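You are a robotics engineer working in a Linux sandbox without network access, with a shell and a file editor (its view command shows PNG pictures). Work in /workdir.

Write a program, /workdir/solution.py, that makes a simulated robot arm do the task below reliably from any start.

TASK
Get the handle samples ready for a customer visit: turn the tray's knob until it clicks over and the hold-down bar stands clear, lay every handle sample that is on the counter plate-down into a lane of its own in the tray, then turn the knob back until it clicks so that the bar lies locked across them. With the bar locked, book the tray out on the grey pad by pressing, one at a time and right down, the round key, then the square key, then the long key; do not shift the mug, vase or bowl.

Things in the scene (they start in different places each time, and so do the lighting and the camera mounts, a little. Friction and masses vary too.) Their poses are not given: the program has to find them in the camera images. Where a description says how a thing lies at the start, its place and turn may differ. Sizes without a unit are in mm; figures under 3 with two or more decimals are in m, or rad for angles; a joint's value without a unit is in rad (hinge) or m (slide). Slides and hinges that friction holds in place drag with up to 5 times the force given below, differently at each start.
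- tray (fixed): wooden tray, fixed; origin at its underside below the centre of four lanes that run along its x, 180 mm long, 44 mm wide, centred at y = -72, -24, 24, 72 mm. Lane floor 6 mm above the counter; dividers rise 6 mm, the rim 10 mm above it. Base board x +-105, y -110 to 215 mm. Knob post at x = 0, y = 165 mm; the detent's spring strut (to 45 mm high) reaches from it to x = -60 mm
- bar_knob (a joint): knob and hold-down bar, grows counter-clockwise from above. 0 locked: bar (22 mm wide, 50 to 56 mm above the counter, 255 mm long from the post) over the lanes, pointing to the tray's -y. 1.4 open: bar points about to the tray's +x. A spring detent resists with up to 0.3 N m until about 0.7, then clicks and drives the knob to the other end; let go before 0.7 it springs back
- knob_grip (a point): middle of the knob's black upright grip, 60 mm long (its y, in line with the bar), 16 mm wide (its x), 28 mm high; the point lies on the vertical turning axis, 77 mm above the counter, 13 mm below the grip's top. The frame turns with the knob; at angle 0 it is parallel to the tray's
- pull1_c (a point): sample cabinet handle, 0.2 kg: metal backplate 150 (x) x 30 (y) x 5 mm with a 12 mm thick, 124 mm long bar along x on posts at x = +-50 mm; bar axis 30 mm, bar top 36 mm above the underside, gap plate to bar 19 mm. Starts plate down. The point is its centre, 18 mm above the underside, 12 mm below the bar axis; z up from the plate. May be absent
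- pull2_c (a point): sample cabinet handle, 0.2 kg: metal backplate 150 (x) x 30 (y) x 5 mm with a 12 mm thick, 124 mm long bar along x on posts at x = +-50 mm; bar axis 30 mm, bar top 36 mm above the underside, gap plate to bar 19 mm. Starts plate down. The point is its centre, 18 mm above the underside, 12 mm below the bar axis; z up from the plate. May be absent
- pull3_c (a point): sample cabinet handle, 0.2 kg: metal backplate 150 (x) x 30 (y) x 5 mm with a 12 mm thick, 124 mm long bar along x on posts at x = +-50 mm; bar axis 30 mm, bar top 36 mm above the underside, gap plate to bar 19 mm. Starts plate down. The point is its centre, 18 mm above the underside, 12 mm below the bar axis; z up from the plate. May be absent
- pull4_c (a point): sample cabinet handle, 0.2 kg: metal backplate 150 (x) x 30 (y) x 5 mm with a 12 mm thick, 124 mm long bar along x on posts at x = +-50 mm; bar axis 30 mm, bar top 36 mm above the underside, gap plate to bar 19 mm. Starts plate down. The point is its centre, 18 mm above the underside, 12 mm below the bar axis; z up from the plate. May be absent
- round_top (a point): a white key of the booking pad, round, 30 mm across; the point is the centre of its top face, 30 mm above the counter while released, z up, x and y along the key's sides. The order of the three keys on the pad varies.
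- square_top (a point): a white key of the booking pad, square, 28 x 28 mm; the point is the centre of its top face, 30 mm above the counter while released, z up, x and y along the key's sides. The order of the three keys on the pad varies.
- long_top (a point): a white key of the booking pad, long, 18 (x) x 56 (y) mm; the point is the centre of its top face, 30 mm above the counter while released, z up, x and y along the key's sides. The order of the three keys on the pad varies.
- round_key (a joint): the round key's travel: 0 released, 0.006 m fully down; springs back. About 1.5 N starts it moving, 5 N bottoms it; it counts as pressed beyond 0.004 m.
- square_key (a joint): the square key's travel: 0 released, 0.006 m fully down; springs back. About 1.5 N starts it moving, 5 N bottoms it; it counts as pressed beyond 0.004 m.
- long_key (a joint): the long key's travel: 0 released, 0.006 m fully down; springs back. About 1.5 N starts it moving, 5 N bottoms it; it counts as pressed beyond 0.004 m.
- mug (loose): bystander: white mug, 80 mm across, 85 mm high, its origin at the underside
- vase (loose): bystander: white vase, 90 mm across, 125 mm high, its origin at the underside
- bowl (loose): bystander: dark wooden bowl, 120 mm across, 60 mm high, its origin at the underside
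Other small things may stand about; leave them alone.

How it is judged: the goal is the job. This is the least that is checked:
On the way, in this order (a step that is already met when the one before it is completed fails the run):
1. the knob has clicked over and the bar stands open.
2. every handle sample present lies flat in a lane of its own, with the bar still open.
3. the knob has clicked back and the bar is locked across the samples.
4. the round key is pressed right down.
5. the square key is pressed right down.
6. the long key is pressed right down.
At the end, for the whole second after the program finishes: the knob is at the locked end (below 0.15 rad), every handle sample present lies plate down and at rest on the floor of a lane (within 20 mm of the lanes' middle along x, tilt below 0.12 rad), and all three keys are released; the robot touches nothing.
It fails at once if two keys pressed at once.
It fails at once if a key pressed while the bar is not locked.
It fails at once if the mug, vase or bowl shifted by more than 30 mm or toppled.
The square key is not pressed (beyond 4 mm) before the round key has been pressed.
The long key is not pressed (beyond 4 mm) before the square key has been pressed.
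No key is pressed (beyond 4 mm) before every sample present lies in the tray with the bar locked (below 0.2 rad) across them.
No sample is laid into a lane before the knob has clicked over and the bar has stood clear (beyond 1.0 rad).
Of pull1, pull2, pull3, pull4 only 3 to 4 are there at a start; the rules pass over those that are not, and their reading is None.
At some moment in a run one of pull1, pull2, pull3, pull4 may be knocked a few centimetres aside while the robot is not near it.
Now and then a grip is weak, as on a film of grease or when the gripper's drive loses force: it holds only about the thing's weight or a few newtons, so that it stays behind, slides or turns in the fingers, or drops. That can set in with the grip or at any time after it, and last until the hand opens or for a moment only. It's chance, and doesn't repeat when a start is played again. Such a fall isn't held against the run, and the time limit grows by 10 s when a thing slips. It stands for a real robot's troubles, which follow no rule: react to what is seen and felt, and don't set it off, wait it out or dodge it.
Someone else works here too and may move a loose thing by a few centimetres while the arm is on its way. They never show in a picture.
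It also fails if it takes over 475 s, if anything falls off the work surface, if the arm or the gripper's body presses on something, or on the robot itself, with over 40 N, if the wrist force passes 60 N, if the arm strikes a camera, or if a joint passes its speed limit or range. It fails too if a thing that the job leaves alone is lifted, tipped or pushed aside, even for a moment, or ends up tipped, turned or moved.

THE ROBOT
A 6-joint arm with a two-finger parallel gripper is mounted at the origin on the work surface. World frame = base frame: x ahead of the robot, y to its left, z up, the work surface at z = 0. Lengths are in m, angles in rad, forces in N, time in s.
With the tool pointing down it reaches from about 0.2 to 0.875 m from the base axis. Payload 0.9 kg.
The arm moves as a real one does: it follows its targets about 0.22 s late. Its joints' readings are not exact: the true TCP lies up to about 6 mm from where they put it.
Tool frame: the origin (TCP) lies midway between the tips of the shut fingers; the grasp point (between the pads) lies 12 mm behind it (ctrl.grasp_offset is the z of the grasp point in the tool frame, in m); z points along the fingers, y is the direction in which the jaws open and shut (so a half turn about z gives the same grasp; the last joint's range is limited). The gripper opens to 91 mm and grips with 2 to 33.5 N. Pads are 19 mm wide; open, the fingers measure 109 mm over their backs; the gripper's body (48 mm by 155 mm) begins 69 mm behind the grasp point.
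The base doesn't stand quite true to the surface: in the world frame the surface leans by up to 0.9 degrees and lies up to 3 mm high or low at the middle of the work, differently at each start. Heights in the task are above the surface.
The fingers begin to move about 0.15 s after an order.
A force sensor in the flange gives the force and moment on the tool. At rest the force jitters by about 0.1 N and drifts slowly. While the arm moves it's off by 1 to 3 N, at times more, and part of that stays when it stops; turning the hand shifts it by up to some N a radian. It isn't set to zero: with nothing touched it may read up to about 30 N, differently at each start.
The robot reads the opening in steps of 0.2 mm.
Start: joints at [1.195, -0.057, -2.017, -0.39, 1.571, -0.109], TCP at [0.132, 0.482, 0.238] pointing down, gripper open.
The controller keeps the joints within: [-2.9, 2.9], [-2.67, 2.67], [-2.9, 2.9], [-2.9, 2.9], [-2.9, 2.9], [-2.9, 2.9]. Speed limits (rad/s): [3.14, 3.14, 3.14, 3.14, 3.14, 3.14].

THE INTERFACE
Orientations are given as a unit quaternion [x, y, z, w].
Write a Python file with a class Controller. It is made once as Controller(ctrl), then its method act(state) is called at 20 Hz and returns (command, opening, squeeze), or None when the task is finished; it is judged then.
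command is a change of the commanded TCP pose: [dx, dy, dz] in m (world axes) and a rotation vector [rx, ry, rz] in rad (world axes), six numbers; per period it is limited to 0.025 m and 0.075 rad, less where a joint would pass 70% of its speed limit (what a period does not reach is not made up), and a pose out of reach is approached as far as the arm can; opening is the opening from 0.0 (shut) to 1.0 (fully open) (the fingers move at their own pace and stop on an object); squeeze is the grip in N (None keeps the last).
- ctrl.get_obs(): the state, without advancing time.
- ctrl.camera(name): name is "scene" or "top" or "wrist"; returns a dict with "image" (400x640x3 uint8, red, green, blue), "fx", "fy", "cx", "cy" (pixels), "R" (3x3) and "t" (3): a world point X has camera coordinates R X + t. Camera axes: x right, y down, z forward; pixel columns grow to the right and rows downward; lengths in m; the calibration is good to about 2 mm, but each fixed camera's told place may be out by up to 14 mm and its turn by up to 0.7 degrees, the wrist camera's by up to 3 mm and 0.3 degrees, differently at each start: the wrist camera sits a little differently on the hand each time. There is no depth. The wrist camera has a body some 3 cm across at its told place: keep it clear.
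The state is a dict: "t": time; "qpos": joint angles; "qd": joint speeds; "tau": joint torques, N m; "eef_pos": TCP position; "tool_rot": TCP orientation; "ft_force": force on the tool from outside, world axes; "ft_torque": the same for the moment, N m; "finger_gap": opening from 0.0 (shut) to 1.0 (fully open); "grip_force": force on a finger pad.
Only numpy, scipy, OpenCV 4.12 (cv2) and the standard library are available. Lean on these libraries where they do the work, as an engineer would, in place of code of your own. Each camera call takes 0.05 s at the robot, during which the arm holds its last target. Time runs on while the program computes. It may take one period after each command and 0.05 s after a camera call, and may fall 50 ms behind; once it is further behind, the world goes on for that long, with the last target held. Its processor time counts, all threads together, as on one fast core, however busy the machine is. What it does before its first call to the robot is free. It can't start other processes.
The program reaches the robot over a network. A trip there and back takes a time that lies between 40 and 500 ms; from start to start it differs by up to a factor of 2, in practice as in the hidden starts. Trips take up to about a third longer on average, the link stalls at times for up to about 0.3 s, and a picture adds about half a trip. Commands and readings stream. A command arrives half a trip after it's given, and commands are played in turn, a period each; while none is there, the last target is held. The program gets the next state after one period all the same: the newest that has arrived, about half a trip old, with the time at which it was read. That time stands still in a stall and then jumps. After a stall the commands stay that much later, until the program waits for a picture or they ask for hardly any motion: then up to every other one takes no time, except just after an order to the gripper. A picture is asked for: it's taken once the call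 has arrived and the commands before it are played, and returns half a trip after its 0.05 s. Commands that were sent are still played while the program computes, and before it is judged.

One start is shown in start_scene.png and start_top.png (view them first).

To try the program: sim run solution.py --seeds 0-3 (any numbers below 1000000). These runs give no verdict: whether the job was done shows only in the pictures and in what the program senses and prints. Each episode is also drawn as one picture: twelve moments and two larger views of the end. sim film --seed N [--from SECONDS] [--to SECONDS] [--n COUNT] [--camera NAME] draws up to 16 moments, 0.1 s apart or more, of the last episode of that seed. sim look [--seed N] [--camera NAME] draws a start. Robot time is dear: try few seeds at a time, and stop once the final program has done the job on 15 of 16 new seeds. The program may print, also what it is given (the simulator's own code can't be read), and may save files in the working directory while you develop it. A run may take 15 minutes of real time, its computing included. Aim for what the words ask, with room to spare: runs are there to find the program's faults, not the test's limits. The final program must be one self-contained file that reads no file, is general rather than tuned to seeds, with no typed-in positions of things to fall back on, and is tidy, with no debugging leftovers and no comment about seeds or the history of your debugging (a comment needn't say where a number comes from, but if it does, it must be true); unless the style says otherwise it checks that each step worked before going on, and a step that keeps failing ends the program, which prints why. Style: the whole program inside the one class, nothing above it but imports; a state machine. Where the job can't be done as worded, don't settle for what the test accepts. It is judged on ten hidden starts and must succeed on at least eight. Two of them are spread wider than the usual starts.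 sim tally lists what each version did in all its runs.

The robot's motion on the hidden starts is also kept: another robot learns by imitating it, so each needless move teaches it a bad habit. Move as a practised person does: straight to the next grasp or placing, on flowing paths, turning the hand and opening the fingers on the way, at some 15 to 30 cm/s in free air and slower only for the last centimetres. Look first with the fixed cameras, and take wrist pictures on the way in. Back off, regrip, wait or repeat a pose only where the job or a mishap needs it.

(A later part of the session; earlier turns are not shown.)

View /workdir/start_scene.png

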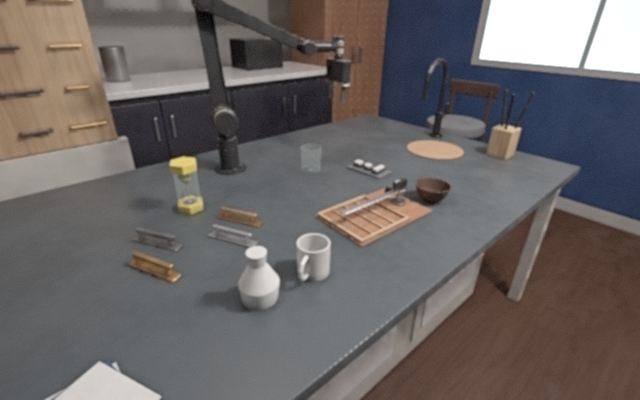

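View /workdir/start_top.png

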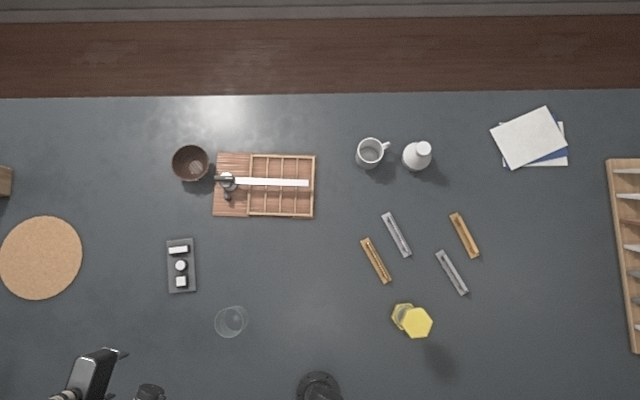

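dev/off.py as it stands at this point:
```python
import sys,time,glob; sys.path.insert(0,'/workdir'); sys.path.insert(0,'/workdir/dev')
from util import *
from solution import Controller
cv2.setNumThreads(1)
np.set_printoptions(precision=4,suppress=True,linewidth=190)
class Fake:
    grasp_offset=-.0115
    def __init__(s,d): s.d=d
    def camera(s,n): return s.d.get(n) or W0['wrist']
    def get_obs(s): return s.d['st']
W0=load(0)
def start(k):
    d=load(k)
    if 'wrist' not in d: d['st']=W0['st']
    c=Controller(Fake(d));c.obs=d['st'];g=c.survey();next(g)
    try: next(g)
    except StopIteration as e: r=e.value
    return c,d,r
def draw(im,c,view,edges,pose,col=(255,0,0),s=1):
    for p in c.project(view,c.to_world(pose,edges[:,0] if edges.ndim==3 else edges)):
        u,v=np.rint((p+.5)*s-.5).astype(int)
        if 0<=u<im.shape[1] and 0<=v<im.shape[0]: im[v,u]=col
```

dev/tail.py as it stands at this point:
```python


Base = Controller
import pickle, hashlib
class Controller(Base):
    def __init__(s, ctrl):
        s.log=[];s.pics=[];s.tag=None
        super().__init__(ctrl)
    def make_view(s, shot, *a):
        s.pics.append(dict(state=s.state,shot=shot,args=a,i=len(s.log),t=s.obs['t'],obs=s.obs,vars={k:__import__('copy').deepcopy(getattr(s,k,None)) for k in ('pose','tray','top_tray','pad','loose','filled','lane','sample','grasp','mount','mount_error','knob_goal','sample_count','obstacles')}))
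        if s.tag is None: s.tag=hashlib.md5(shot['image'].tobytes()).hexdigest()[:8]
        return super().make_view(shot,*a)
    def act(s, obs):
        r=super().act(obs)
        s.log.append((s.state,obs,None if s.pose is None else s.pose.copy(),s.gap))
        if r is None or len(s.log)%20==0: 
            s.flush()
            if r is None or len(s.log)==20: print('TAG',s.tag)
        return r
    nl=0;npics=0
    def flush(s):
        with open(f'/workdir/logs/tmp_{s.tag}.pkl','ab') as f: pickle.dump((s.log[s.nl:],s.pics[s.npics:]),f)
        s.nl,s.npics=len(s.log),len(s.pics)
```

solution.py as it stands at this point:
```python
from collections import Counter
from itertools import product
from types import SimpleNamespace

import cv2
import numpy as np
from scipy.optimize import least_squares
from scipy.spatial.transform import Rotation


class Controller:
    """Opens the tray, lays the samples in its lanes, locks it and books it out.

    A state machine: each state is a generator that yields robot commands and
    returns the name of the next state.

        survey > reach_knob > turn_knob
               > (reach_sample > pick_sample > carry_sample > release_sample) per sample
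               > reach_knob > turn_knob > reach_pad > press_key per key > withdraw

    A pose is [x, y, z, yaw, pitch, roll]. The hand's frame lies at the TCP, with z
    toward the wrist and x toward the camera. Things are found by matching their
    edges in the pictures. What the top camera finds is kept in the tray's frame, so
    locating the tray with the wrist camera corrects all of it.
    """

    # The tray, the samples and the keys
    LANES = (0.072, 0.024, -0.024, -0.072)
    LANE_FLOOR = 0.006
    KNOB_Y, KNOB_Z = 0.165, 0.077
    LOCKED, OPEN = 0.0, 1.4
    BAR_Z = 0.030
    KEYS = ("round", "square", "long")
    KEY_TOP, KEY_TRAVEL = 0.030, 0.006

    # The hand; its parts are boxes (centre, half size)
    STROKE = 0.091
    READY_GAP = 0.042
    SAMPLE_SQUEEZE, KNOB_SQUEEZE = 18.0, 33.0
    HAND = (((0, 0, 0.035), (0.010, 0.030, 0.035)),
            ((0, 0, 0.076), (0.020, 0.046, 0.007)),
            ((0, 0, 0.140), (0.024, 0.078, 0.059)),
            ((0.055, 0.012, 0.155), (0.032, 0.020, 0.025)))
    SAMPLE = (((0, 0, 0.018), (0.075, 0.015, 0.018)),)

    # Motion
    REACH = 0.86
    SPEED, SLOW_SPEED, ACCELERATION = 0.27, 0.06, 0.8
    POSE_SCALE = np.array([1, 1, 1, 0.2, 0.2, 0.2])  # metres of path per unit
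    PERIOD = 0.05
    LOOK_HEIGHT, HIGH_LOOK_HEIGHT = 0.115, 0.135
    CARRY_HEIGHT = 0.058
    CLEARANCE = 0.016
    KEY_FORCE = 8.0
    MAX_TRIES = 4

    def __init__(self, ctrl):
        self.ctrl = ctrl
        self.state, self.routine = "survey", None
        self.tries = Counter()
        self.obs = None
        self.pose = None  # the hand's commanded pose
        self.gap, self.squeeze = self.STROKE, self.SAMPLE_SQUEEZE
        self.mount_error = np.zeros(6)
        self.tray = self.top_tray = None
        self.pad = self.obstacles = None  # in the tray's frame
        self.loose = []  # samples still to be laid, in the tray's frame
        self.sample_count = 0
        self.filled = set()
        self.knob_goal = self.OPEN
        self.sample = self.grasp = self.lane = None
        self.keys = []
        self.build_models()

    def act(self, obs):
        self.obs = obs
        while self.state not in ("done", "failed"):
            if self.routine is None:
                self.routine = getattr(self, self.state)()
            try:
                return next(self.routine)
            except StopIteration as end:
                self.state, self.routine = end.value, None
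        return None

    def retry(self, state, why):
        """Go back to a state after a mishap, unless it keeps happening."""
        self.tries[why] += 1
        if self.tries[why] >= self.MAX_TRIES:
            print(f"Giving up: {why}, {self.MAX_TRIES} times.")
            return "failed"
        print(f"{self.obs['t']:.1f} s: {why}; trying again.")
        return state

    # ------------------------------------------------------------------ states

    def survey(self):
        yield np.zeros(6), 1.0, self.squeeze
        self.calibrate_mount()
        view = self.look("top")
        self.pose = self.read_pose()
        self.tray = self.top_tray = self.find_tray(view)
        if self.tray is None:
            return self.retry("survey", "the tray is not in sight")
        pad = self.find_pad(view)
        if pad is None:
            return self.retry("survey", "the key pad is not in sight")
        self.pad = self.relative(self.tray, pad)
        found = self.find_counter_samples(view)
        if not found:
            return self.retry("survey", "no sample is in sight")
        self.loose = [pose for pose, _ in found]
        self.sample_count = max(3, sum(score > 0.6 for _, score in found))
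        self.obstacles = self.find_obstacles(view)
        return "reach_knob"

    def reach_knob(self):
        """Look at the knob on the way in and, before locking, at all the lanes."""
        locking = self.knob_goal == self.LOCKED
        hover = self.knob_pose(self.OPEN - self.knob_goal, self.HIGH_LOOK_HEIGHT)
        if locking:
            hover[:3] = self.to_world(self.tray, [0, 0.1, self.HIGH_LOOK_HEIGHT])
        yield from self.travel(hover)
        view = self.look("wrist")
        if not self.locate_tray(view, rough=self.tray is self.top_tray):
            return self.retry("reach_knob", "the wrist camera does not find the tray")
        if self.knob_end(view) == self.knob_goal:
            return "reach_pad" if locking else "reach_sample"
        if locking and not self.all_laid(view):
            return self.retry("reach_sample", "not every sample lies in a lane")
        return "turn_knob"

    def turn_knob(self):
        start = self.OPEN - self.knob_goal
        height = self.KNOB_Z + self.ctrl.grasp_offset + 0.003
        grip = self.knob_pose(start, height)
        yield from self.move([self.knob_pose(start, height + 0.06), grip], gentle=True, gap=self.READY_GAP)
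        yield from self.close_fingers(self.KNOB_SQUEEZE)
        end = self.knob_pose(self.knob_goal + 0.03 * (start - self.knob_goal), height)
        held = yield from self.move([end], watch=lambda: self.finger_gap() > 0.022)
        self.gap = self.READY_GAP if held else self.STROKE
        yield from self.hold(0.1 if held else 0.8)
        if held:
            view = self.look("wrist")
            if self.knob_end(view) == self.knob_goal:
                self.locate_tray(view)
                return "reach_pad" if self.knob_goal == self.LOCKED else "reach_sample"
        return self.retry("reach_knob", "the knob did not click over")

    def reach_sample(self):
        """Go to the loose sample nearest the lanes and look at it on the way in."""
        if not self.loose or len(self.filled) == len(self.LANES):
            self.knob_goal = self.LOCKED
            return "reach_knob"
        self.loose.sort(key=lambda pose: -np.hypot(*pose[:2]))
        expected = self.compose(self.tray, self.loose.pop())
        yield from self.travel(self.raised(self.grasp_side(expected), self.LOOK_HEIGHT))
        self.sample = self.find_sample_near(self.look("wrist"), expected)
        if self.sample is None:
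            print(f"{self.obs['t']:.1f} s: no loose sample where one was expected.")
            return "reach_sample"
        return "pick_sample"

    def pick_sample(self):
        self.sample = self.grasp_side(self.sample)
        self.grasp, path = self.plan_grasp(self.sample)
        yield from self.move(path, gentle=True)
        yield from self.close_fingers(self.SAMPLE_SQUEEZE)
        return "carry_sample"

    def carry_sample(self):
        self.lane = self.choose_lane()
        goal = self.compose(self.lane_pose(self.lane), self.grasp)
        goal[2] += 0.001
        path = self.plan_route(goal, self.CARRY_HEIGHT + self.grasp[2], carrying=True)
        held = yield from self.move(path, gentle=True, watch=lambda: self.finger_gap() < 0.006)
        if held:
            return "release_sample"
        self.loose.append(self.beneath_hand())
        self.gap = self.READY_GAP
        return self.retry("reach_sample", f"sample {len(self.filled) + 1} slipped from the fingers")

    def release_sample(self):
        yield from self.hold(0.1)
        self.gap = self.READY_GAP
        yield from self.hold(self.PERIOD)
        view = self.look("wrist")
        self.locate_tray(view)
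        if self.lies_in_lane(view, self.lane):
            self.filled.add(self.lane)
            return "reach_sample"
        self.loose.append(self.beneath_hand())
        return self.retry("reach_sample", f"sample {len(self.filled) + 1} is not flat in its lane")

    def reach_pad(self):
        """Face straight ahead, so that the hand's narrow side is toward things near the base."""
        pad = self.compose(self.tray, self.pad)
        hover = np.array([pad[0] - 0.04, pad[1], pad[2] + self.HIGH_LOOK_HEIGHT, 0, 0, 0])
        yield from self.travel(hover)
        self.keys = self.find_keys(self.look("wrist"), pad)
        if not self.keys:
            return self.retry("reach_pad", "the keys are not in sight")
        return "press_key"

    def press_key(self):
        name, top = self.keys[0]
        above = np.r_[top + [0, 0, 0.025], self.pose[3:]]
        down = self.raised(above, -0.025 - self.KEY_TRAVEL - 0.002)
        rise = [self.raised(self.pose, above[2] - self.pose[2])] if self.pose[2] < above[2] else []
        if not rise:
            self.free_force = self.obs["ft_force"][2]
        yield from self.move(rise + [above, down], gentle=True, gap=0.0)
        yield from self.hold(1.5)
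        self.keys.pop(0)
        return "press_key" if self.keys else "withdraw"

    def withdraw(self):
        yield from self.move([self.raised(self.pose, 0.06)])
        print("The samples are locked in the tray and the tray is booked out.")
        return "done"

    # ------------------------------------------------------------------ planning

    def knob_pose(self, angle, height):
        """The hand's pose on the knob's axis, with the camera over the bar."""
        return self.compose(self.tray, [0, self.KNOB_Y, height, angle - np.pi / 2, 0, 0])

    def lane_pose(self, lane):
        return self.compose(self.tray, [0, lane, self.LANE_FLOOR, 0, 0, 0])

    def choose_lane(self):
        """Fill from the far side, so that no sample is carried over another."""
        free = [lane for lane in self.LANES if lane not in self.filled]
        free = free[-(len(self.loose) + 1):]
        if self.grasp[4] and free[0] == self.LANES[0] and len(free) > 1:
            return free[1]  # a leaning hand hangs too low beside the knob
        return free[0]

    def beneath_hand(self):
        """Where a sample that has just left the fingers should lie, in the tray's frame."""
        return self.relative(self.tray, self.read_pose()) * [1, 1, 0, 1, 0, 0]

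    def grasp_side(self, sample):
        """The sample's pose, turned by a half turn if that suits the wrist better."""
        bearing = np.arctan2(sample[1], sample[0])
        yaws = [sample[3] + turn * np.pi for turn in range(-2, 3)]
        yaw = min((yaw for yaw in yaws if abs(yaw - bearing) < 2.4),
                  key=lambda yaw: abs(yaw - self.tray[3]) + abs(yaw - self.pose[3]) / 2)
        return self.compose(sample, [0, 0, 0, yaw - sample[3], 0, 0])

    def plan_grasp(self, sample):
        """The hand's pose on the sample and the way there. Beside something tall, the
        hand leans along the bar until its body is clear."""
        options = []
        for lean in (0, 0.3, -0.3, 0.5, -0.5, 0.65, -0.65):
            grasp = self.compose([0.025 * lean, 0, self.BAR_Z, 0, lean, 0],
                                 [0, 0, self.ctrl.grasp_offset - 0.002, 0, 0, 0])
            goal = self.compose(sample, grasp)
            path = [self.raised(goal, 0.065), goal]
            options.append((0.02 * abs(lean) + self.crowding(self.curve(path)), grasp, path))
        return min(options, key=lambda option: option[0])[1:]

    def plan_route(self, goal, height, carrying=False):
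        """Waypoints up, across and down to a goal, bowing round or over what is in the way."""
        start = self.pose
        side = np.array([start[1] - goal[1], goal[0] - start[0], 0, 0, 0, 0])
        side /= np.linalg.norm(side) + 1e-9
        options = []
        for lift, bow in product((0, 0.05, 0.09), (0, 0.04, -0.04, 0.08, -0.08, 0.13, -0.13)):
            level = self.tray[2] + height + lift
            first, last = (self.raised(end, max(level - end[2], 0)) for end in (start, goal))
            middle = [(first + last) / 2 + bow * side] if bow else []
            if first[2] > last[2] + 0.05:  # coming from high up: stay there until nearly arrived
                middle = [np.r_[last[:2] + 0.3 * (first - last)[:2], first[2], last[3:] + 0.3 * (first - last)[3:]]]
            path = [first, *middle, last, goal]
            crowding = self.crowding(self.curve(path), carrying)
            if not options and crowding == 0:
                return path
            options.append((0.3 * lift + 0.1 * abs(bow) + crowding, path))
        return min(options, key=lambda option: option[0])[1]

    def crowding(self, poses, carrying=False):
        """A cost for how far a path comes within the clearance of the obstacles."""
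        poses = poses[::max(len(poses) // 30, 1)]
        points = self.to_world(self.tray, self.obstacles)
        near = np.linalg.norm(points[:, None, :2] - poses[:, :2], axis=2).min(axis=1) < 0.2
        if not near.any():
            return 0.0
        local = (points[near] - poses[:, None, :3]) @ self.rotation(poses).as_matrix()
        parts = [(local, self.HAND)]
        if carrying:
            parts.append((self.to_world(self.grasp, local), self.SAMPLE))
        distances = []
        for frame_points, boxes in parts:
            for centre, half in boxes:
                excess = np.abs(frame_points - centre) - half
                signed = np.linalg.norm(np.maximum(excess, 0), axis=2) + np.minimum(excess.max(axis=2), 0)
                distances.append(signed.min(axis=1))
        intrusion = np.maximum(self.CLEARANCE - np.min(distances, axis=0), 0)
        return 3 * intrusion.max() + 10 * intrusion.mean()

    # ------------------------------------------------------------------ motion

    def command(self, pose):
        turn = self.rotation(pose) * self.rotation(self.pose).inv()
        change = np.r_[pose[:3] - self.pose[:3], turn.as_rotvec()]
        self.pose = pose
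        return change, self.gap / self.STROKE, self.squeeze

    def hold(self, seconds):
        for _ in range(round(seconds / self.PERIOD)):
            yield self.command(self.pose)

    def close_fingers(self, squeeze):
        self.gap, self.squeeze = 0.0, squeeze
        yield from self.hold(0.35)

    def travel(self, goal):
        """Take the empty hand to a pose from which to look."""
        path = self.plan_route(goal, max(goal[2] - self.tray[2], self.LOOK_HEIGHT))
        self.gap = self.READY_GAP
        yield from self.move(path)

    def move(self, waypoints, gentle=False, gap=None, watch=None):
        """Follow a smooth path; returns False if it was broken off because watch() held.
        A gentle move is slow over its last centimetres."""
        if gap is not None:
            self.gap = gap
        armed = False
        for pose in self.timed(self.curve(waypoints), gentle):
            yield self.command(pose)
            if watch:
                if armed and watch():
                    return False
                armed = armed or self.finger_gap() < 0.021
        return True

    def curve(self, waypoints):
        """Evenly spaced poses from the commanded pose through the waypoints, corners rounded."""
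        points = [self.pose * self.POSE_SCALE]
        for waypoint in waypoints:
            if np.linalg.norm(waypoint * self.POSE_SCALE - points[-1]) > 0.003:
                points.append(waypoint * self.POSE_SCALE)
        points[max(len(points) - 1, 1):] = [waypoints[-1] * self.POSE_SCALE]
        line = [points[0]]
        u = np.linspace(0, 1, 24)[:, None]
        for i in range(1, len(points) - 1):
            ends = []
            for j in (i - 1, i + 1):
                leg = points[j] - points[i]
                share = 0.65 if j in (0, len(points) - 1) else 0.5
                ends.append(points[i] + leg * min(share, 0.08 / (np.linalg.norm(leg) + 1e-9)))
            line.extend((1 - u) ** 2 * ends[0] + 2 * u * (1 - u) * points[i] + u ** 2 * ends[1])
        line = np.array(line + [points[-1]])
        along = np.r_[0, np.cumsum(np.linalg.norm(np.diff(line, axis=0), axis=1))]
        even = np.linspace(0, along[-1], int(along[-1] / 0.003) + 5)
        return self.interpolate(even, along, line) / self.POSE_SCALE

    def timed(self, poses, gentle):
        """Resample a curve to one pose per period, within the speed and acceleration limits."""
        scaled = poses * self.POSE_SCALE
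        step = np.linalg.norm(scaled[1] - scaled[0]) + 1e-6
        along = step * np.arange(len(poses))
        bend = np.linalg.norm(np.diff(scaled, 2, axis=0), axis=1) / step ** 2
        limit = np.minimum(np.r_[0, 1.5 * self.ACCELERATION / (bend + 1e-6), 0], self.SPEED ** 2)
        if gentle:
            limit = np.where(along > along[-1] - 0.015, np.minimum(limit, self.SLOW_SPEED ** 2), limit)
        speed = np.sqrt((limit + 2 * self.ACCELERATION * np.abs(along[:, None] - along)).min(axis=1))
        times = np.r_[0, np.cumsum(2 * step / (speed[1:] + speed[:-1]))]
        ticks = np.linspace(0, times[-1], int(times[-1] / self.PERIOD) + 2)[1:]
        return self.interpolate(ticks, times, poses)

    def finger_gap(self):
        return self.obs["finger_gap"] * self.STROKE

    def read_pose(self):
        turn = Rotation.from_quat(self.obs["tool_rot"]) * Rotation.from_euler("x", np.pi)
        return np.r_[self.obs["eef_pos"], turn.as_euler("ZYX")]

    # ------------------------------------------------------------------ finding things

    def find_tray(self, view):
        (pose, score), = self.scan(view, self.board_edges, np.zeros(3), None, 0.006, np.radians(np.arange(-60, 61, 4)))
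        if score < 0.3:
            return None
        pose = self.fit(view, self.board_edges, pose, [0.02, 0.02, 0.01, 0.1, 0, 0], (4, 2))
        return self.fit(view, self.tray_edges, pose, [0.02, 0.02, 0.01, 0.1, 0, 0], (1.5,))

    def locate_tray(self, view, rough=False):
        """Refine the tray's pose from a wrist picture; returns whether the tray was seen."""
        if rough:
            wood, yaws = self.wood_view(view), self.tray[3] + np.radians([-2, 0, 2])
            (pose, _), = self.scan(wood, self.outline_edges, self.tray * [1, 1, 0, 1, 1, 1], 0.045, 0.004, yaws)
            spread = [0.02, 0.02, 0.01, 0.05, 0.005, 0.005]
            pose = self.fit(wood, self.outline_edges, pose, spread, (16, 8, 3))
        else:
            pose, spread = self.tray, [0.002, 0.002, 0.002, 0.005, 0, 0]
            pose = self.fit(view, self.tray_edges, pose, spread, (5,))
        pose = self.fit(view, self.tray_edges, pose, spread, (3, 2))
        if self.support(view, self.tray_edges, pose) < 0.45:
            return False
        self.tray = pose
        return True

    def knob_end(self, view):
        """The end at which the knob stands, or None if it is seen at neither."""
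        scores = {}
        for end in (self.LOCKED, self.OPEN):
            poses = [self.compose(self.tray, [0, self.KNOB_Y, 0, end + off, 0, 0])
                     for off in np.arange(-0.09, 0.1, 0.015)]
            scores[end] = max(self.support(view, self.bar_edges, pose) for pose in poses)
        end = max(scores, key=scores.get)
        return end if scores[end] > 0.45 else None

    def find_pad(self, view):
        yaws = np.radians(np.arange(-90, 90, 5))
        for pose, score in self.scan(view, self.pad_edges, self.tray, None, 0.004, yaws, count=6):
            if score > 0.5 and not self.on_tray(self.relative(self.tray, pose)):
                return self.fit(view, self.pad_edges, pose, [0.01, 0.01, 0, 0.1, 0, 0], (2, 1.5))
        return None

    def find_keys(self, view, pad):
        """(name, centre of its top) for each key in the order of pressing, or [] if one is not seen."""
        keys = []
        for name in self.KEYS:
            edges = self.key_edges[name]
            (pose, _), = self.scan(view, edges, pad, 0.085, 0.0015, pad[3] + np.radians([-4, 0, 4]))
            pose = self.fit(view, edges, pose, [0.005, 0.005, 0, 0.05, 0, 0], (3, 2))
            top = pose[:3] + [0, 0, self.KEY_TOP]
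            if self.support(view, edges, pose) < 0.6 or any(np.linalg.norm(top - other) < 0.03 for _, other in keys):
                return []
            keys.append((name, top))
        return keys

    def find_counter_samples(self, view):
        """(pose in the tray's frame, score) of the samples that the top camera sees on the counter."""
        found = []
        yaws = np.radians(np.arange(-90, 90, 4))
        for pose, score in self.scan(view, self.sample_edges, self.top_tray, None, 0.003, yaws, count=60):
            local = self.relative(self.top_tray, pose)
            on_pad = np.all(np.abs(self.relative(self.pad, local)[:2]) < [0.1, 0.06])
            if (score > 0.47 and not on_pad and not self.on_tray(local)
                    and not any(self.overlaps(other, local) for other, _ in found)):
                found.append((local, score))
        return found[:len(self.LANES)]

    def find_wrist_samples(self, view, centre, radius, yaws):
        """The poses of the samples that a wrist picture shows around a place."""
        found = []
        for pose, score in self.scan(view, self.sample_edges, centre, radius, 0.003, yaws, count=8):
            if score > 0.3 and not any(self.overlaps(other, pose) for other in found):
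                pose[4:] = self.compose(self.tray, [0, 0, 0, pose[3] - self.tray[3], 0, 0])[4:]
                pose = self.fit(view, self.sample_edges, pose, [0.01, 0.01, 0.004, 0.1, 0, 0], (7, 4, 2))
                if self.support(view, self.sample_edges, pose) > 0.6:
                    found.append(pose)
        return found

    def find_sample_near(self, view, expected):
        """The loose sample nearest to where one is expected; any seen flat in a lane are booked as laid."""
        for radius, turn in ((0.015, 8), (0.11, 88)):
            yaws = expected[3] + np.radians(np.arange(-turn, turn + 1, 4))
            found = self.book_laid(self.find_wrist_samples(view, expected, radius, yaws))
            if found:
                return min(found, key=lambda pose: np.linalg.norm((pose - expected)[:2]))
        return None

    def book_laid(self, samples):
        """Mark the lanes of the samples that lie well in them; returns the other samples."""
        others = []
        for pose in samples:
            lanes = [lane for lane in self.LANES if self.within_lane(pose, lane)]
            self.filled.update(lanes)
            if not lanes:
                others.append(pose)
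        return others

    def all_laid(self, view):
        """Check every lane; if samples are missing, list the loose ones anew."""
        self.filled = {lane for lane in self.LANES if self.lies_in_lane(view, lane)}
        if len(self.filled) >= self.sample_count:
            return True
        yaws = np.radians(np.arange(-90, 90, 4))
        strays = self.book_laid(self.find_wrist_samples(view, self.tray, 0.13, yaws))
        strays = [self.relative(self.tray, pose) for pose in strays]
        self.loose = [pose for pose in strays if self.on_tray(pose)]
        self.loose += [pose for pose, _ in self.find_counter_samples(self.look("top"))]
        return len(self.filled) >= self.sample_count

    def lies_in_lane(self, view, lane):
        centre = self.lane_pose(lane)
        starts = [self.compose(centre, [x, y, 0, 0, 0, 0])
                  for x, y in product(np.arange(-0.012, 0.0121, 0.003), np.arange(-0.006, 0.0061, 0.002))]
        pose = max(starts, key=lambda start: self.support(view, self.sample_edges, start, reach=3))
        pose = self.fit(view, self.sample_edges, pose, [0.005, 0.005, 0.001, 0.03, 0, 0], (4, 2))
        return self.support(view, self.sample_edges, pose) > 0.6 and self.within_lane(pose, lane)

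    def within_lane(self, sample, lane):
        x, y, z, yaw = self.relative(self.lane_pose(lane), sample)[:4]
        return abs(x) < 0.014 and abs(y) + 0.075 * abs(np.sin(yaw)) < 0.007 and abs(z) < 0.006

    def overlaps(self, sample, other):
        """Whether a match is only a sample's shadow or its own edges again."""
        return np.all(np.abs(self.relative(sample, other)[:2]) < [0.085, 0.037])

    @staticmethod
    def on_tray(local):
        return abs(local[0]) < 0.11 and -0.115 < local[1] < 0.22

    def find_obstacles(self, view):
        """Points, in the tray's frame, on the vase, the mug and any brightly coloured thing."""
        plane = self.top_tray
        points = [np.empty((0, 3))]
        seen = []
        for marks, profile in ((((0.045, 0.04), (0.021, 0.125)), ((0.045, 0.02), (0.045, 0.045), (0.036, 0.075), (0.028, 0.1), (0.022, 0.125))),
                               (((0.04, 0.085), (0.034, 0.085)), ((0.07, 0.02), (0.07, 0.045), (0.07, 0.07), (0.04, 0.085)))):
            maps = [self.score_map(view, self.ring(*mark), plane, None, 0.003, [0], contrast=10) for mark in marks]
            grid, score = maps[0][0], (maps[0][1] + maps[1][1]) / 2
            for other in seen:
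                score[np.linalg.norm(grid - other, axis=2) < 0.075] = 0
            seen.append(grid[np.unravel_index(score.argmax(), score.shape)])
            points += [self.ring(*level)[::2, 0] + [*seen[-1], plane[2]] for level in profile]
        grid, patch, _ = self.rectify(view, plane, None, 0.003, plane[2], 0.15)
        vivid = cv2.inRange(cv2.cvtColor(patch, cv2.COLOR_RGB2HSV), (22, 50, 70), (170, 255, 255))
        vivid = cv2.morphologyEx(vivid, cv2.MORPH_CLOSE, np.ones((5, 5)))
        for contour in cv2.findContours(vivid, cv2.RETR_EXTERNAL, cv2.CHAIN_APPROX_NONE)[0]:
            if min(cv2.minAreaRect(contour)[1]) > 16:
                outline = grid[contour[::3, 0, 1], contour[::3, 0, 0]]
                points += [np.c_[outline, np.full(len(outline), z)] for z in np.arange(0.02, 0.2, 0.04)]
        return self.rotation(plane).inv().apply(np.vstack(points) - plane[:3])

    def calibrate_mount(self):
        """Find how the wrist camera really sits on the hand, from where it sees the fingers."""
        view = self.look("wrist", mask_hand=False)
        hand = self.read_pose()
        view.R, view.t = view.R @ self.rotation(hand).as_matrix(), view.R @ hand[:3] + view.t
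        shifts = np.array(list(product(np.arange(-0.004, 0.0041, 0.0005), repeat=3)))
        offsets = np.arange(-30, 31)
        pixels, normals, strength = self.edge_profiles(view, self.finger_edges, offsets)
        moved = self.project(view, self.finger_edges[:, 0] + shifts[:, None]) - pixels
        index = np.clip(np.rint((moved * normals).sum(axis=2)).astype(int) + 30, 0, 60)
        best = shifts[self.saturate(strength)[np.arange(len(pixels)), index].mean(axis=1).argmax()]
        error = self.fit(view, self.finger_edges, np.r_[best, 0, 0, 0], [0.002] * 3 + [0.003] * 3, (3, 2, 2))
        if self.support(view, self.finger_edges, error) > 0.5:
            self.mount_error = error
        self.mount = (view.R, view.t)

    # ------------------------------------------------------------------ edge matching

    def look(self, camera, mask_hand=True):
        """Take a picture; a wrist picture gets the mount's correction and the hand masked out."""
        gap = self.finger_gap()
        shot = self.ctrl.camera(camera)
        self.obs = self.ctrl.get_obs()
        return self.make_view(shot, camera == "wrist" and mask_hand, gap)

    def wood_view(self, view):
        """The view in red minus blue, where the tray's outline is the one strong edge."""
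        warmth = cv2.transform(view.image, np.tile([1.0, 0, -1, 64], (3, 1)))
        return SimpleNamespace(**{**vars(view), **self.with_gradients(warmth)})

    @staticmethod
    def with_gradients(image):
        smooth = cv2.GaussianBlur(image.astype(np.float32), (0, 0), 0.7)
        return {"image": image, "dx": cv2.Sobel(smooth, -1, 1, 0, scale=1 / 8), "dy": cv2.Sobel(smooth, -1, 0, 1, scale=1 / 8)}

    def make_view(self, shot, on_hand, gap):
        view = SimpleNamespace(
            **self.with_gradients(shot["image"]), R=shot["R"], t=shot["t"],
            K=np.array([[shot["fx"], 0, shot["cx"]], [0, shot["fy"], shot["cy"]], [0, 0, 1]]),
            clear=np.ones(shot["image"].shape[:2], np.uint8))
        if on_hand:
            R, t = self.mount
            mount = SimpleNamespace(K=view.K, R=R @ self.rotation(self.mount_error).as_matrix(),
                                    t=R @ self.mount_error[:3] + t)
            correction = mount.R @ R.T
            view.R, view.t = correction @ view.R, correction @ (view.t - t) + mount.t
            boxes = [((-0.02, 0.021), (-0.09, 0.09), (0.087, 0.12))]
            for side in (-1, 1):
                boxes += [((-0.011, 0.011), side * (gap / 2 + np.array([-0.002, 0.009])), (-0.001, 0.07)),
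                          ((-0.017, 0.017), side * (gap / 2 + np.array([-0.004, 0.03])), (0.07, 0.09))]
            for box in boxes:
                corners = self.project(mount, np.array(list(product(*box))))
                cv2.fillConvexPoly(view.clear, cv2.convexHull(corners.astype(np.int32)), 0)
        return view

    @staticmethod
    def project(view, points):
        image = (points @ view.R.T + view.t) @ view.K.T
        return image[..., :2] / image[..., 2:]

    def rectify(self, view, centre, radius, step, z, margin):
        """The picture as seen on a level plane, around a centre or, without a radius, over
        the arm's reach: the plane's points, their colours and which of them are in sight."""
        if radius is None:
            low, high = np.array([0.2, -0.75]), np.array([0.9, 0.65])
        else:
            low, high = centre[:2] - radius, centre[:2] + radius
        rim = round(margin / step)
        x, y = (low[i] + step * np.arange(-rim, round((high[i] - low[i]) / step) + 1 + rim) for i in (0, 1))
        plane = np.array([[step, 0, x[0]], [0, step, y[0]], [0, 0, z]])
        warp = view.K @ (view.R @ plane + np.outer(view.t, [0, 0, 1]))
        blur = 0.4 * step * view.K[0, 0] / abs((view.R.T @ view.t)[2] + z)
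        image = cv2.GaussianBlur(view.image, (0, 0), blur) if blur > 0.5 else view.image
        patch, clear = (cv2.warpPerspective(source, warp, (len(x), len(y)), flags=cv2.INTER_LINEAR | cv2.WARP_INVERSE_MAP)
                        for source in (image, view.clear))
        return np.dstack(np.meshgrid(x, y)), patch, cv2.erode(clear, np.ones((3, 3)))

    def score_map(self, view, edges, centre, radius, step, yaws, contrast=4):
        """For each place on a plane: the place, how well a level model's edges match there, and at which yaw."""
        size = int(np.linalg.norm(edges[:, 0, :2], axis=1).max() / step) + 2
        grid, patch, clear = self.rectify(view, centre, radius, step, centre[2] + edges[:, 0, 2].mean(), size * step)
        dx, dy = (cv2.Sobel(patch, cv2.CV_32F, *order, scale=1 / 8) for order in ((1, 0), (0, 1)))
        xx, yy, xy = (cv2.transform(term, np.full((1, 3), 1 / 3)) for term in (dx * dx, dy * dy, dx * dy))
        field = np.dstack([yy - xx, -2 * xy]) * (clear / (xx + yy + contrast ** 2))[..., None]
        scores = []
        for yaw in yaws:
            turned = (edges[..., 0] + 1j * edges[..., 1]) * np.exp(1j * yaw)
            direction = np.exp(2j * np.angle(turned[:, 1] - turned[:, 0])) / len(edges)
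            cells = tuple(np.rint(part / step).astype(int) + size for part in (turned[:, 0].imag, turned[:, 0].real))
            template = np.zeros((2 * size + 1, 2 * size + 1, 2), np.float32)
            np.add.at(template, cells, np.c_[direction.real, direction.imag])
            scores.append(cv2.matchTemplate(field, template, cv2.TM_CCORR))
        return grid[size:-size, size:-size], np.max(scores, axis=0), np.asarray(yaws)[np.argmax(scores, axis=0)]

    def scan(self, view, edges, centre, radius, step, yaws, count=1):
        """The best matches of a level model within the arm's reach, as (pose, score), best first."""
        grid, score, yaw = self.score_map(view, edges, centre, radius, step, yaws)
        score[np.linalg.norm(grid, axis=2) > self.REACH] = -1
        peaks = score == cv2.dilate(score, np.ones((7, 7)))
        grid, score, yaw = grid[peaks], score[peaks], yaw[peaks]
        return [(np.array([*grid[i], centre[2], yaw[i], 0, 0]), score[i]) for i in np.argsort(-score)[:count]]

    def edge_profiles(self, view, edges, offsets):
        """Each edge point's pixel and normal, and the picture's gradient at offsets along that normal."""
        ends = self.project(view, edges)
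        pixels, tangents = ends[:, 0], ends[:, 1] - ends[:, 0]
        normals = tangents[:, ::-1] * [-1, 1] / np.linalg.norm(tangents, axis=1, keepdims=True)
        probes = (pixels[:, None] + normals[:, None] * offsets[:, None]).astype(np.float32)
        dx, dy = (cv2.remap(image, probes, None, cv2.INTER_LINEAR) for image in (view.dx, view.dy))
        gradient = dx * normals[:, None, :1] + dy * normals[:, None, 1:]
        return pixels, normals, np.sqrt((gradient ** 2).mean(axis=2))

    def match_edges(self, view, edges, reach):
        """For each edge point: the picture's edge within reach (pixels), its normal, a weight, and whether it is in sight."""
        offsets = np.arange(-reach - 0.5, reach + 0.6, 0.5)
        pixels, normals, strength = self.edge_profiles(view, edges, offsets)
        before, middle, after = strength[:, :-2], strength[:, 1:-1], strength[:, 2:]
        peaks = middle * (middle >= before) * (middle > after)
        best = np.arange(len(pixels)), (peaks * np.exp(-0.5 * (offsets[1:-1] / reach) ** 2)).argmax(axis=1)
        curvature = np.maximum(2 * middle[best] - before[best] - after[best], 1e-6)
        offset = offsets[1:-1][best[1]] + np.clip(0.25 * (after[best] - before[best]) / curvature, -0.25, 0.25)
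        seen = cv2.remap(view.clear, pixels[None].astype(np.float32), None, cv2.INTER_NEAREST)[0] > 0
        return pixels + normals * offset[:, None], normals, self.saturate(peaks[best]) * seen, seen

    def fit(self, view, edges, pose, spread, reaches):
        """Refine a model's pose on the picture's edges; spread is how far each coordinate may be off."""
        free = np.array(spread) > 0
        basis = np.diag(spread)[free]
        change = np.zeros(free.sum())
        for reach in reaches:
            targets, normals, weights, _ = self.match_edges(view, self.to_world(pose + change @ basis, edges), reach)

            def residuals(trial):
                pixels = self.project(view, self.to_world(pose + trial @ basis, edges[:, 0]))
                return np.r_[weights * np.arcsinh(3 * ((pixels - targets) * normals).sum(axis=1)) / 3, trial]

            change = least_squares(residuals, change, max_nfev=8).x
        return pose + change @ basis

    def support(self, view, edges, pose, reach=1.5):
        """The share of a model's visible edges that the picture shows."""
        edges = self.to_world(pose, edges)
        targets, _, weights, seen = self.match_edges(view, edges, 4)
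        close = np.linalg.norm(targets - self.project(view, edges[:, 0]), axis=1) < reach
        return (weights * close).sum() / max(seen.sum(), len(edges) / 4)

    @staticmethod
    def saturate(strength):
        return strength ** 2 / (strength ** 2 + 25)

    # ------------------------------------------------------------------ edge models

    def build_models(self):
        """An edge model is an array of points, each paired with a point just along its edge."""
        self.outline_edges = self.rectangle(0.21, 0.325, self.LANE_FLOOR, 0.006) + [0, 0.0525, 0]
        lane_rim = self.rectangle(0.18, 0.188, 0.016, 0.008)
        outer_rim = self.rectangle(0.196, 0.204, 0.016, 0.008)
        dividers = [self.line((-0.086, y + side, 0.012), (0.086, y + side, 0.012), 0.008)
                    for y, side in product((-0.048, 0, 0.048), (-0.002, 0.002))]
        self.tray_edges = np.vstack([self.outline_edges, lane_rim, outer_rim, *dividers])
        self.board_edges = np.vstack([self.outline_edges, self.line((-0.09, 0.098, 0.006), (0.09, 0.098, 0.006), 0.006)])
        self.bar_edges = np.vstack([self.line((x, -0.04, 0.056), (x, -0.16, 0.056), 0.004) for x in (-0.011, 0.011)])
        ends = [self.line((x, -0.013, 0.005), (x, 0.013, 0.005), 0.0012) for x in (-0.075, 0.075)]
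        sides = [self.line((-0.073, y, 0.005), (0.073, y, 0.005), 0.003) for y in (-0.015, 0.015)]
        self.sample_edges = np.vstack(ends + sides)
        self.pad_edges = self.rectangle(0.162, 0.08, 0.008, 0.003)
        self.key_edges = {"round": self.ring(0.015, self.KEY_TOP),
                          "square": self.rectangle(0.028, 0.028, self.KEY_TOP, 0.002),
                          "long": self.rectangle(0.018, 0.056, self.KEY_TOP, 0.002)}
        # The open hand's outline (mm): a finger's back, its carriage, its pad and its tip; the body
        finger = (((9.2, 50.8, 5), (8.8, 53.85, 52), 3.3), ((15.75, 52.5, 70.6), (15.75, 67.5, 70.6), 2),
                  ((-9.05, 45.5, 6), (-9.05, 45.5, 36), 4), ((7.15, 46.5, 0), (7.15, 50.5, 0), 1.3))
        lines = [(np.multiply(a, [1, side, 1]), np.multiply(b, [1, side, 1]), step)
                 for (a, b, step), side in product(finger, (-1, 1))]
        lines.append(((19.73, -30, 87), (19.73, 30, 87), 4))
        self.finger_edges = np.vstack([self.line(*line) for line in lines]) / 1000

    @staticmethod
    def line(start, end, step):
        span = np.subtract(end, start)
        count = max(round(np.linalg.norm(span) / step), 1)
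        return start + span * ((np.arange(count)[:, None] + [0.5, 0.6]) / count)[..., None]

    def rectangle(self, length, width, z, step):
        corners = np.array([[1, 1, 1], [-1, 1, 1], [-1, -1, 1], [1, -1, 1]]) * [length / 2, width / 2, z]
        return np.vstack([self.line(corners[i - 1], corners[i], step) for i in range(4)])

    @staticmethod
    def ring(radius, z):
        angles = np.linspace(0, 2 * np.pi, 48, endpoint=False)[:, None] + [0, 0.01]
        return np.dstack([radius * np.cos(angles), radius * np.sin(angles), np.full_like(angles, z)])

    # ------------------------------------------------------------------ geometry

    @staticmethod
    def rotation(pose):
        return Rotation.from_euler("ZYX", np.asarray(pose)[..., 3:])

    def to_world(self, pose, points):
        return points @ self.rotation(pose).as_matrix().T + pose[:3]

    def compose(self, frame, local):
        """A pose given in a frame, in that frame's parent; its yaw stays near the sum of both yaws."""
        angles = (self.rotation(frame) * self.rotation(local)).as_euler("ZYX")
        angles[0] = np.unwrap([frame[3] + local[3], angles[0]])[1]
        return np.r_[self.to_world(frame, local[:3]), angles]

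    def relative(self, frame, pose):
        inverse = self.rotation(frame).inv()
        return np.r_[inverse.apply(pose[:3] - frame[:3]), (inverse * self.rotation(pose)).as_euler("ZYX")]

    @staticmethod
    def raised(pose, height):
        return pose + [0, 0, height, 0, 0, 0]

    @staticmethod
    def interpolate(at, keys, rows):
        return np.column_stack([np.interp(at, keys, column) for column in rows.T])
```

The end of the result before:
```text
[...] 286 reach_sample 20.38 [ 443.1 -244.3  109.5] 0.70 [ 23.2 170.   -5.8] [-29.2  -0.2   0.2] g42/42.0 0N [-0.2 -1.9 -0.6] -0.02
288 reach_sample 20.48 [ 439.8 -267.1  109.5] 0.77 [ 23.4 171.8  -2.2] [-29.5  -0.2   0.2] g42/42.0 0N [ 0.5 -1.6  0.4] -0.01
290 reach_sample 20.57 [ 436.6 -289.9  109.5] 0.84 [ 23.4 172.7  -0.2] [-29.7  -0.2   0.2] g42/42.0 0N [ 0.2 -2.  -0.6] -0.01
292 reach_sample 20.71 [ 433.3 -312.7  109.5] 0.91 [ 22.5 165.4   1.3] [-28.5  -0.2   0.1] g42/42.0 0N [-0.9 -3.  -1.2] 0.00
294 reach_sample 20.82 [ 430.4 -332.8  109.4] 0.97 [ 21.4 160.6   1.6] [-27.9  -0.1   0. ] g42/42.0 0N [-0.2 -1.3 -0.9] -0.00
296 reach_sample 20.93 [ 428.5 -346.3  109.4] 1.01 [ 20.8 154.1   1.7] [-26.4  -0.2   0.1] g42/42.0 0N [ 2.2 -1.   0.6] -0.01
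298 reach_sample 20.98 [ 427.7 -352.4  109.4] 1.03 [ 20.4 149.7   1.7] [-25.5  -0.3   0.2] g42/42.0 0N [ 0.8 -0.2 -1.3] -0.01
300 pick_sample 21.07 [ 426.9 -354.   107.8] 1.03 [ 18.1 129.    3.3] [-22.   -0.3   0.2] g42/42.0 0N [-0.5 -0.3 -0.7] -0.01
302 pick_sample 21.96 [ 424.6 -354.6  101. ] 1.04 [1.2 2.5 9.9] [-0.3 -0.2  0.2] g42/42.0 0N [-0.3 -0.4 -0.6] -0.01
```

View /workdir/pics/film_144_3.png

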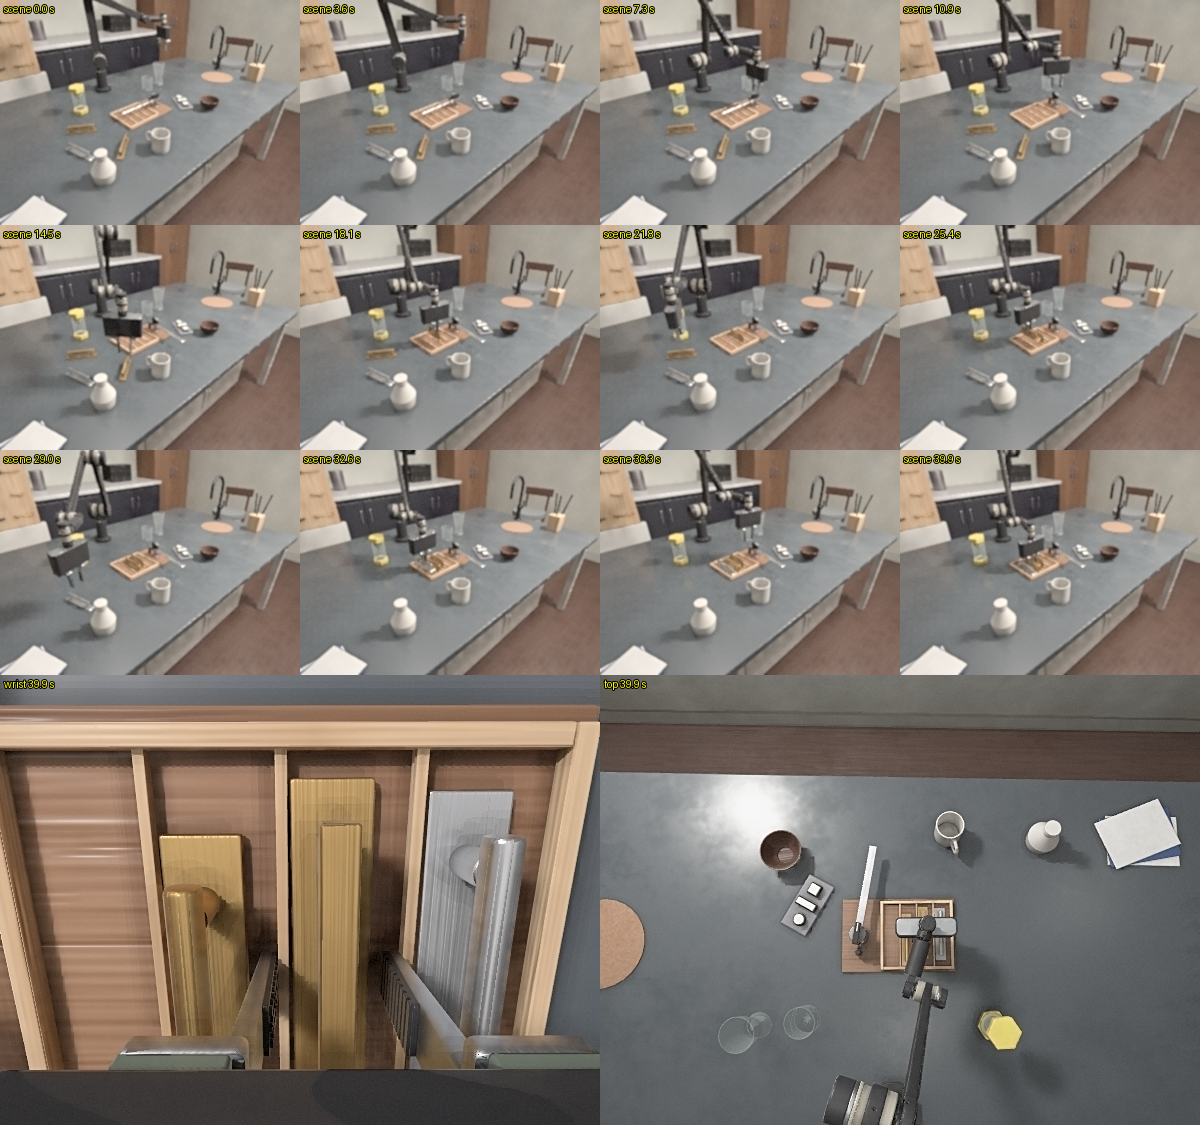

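```bash
cd /workdir/dev; cat >> off.py <<'E'
import copy
def replay(p):
    c=Controller(Fake({}));c.obs=p['obs']
    for k,v in p['vars'].items(): setattr(c,k,copy.deepcopy(v))
    v=c.make_view(p['shot'],*p['args']);return c,v
E
cat > ov.py <<'E'
from off import *
L,P=readlog(sys.argv[1]);out=[]
sel=[int(a) for a in sys.argv[2:]] or range(2,len(P))
for i in sel:
    p=P[i];c,v=replay(p);im=v.image.copy();im[v.clear==0]//=2
    n=P[i+1]['vars'] if i+1<len(P) else p['vars']
    print(i,p['state'],round(p['t'],1),n['tray'],n['sample'] if 'sample' in p['state'] else '',round(c.support(v,c.tray_edges,n['tray']),2))
    draw(im,c,v,c.tray_edges,n['tray'],(0,0,255))
    draw(im,c,v,c.rectangle(.016,.06,.09,.002),c.compose(n['tray'],[0,.165,0,0 if i==2 else 1.4,0,0]),(0,255,0))
    if n['sample'] is not None and p['state']=='reach_sample':draw(im,c,v,c.sample_edges,n['sample'])
    cv2.putText(im,f"{i} {p['state']} {p['t']:.1f}",(5,390),0,.6,(0,255,255));out.append(im)
save('../m1.png',grid(out,3))
E
cd ..; sed -i 's/if r is None or len(s.log)%20==0/if r is None or len(s.log)%20==0/' dev/tail.py; cd dev; python3 ov.py 3
```

View /workdir/m1.png

```text
2 reach_knob 6.2 [ 0.4752 -0.0542 -0.0032  0.0482 -0.001   0.0013]  0.53
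3 turn_knob 9.6 [ 0.4752 -0.0542 -0.0032  0.0482 -0.001   0.0013]  0.25
4 reach_knob 11.9 [ 0.4749 -0.0532 -0.0052  0.0455 -0.001   0.0013]  0.7
5 reach_sample 14.7 [ 0.4749 -0.0532 -0.0052  0.0455 -0.001   0.0013] [ 0.6616 -0.2616 -0.0041 -0.8042  0.0003  0.0016] 0.0
6 release_sample 19.0 [ 0.4749 -0.0532 -0.0052  0.0455 -0.001   0.0013] [ 0.6616 -0.2616 -0.0041 -0.8042  0.0003  0.0016] 0.23
7 reach_sample 21.8 [ 0.4749 -0.0532 -0.0052  0.0455 -0.001   0.0013] [ 0.4138 -0.3575 -0.0128  1.0533 -0.0016 -0.0001] 0.06
8 release_sample 26.1 [ 0.4749 -0.0532 -0.0052  0.0455 -0.001   0.0013] [ 0.4138 -0.3575 -0.0128  1.0533 -0.0016 -0.0001] 0.33
```

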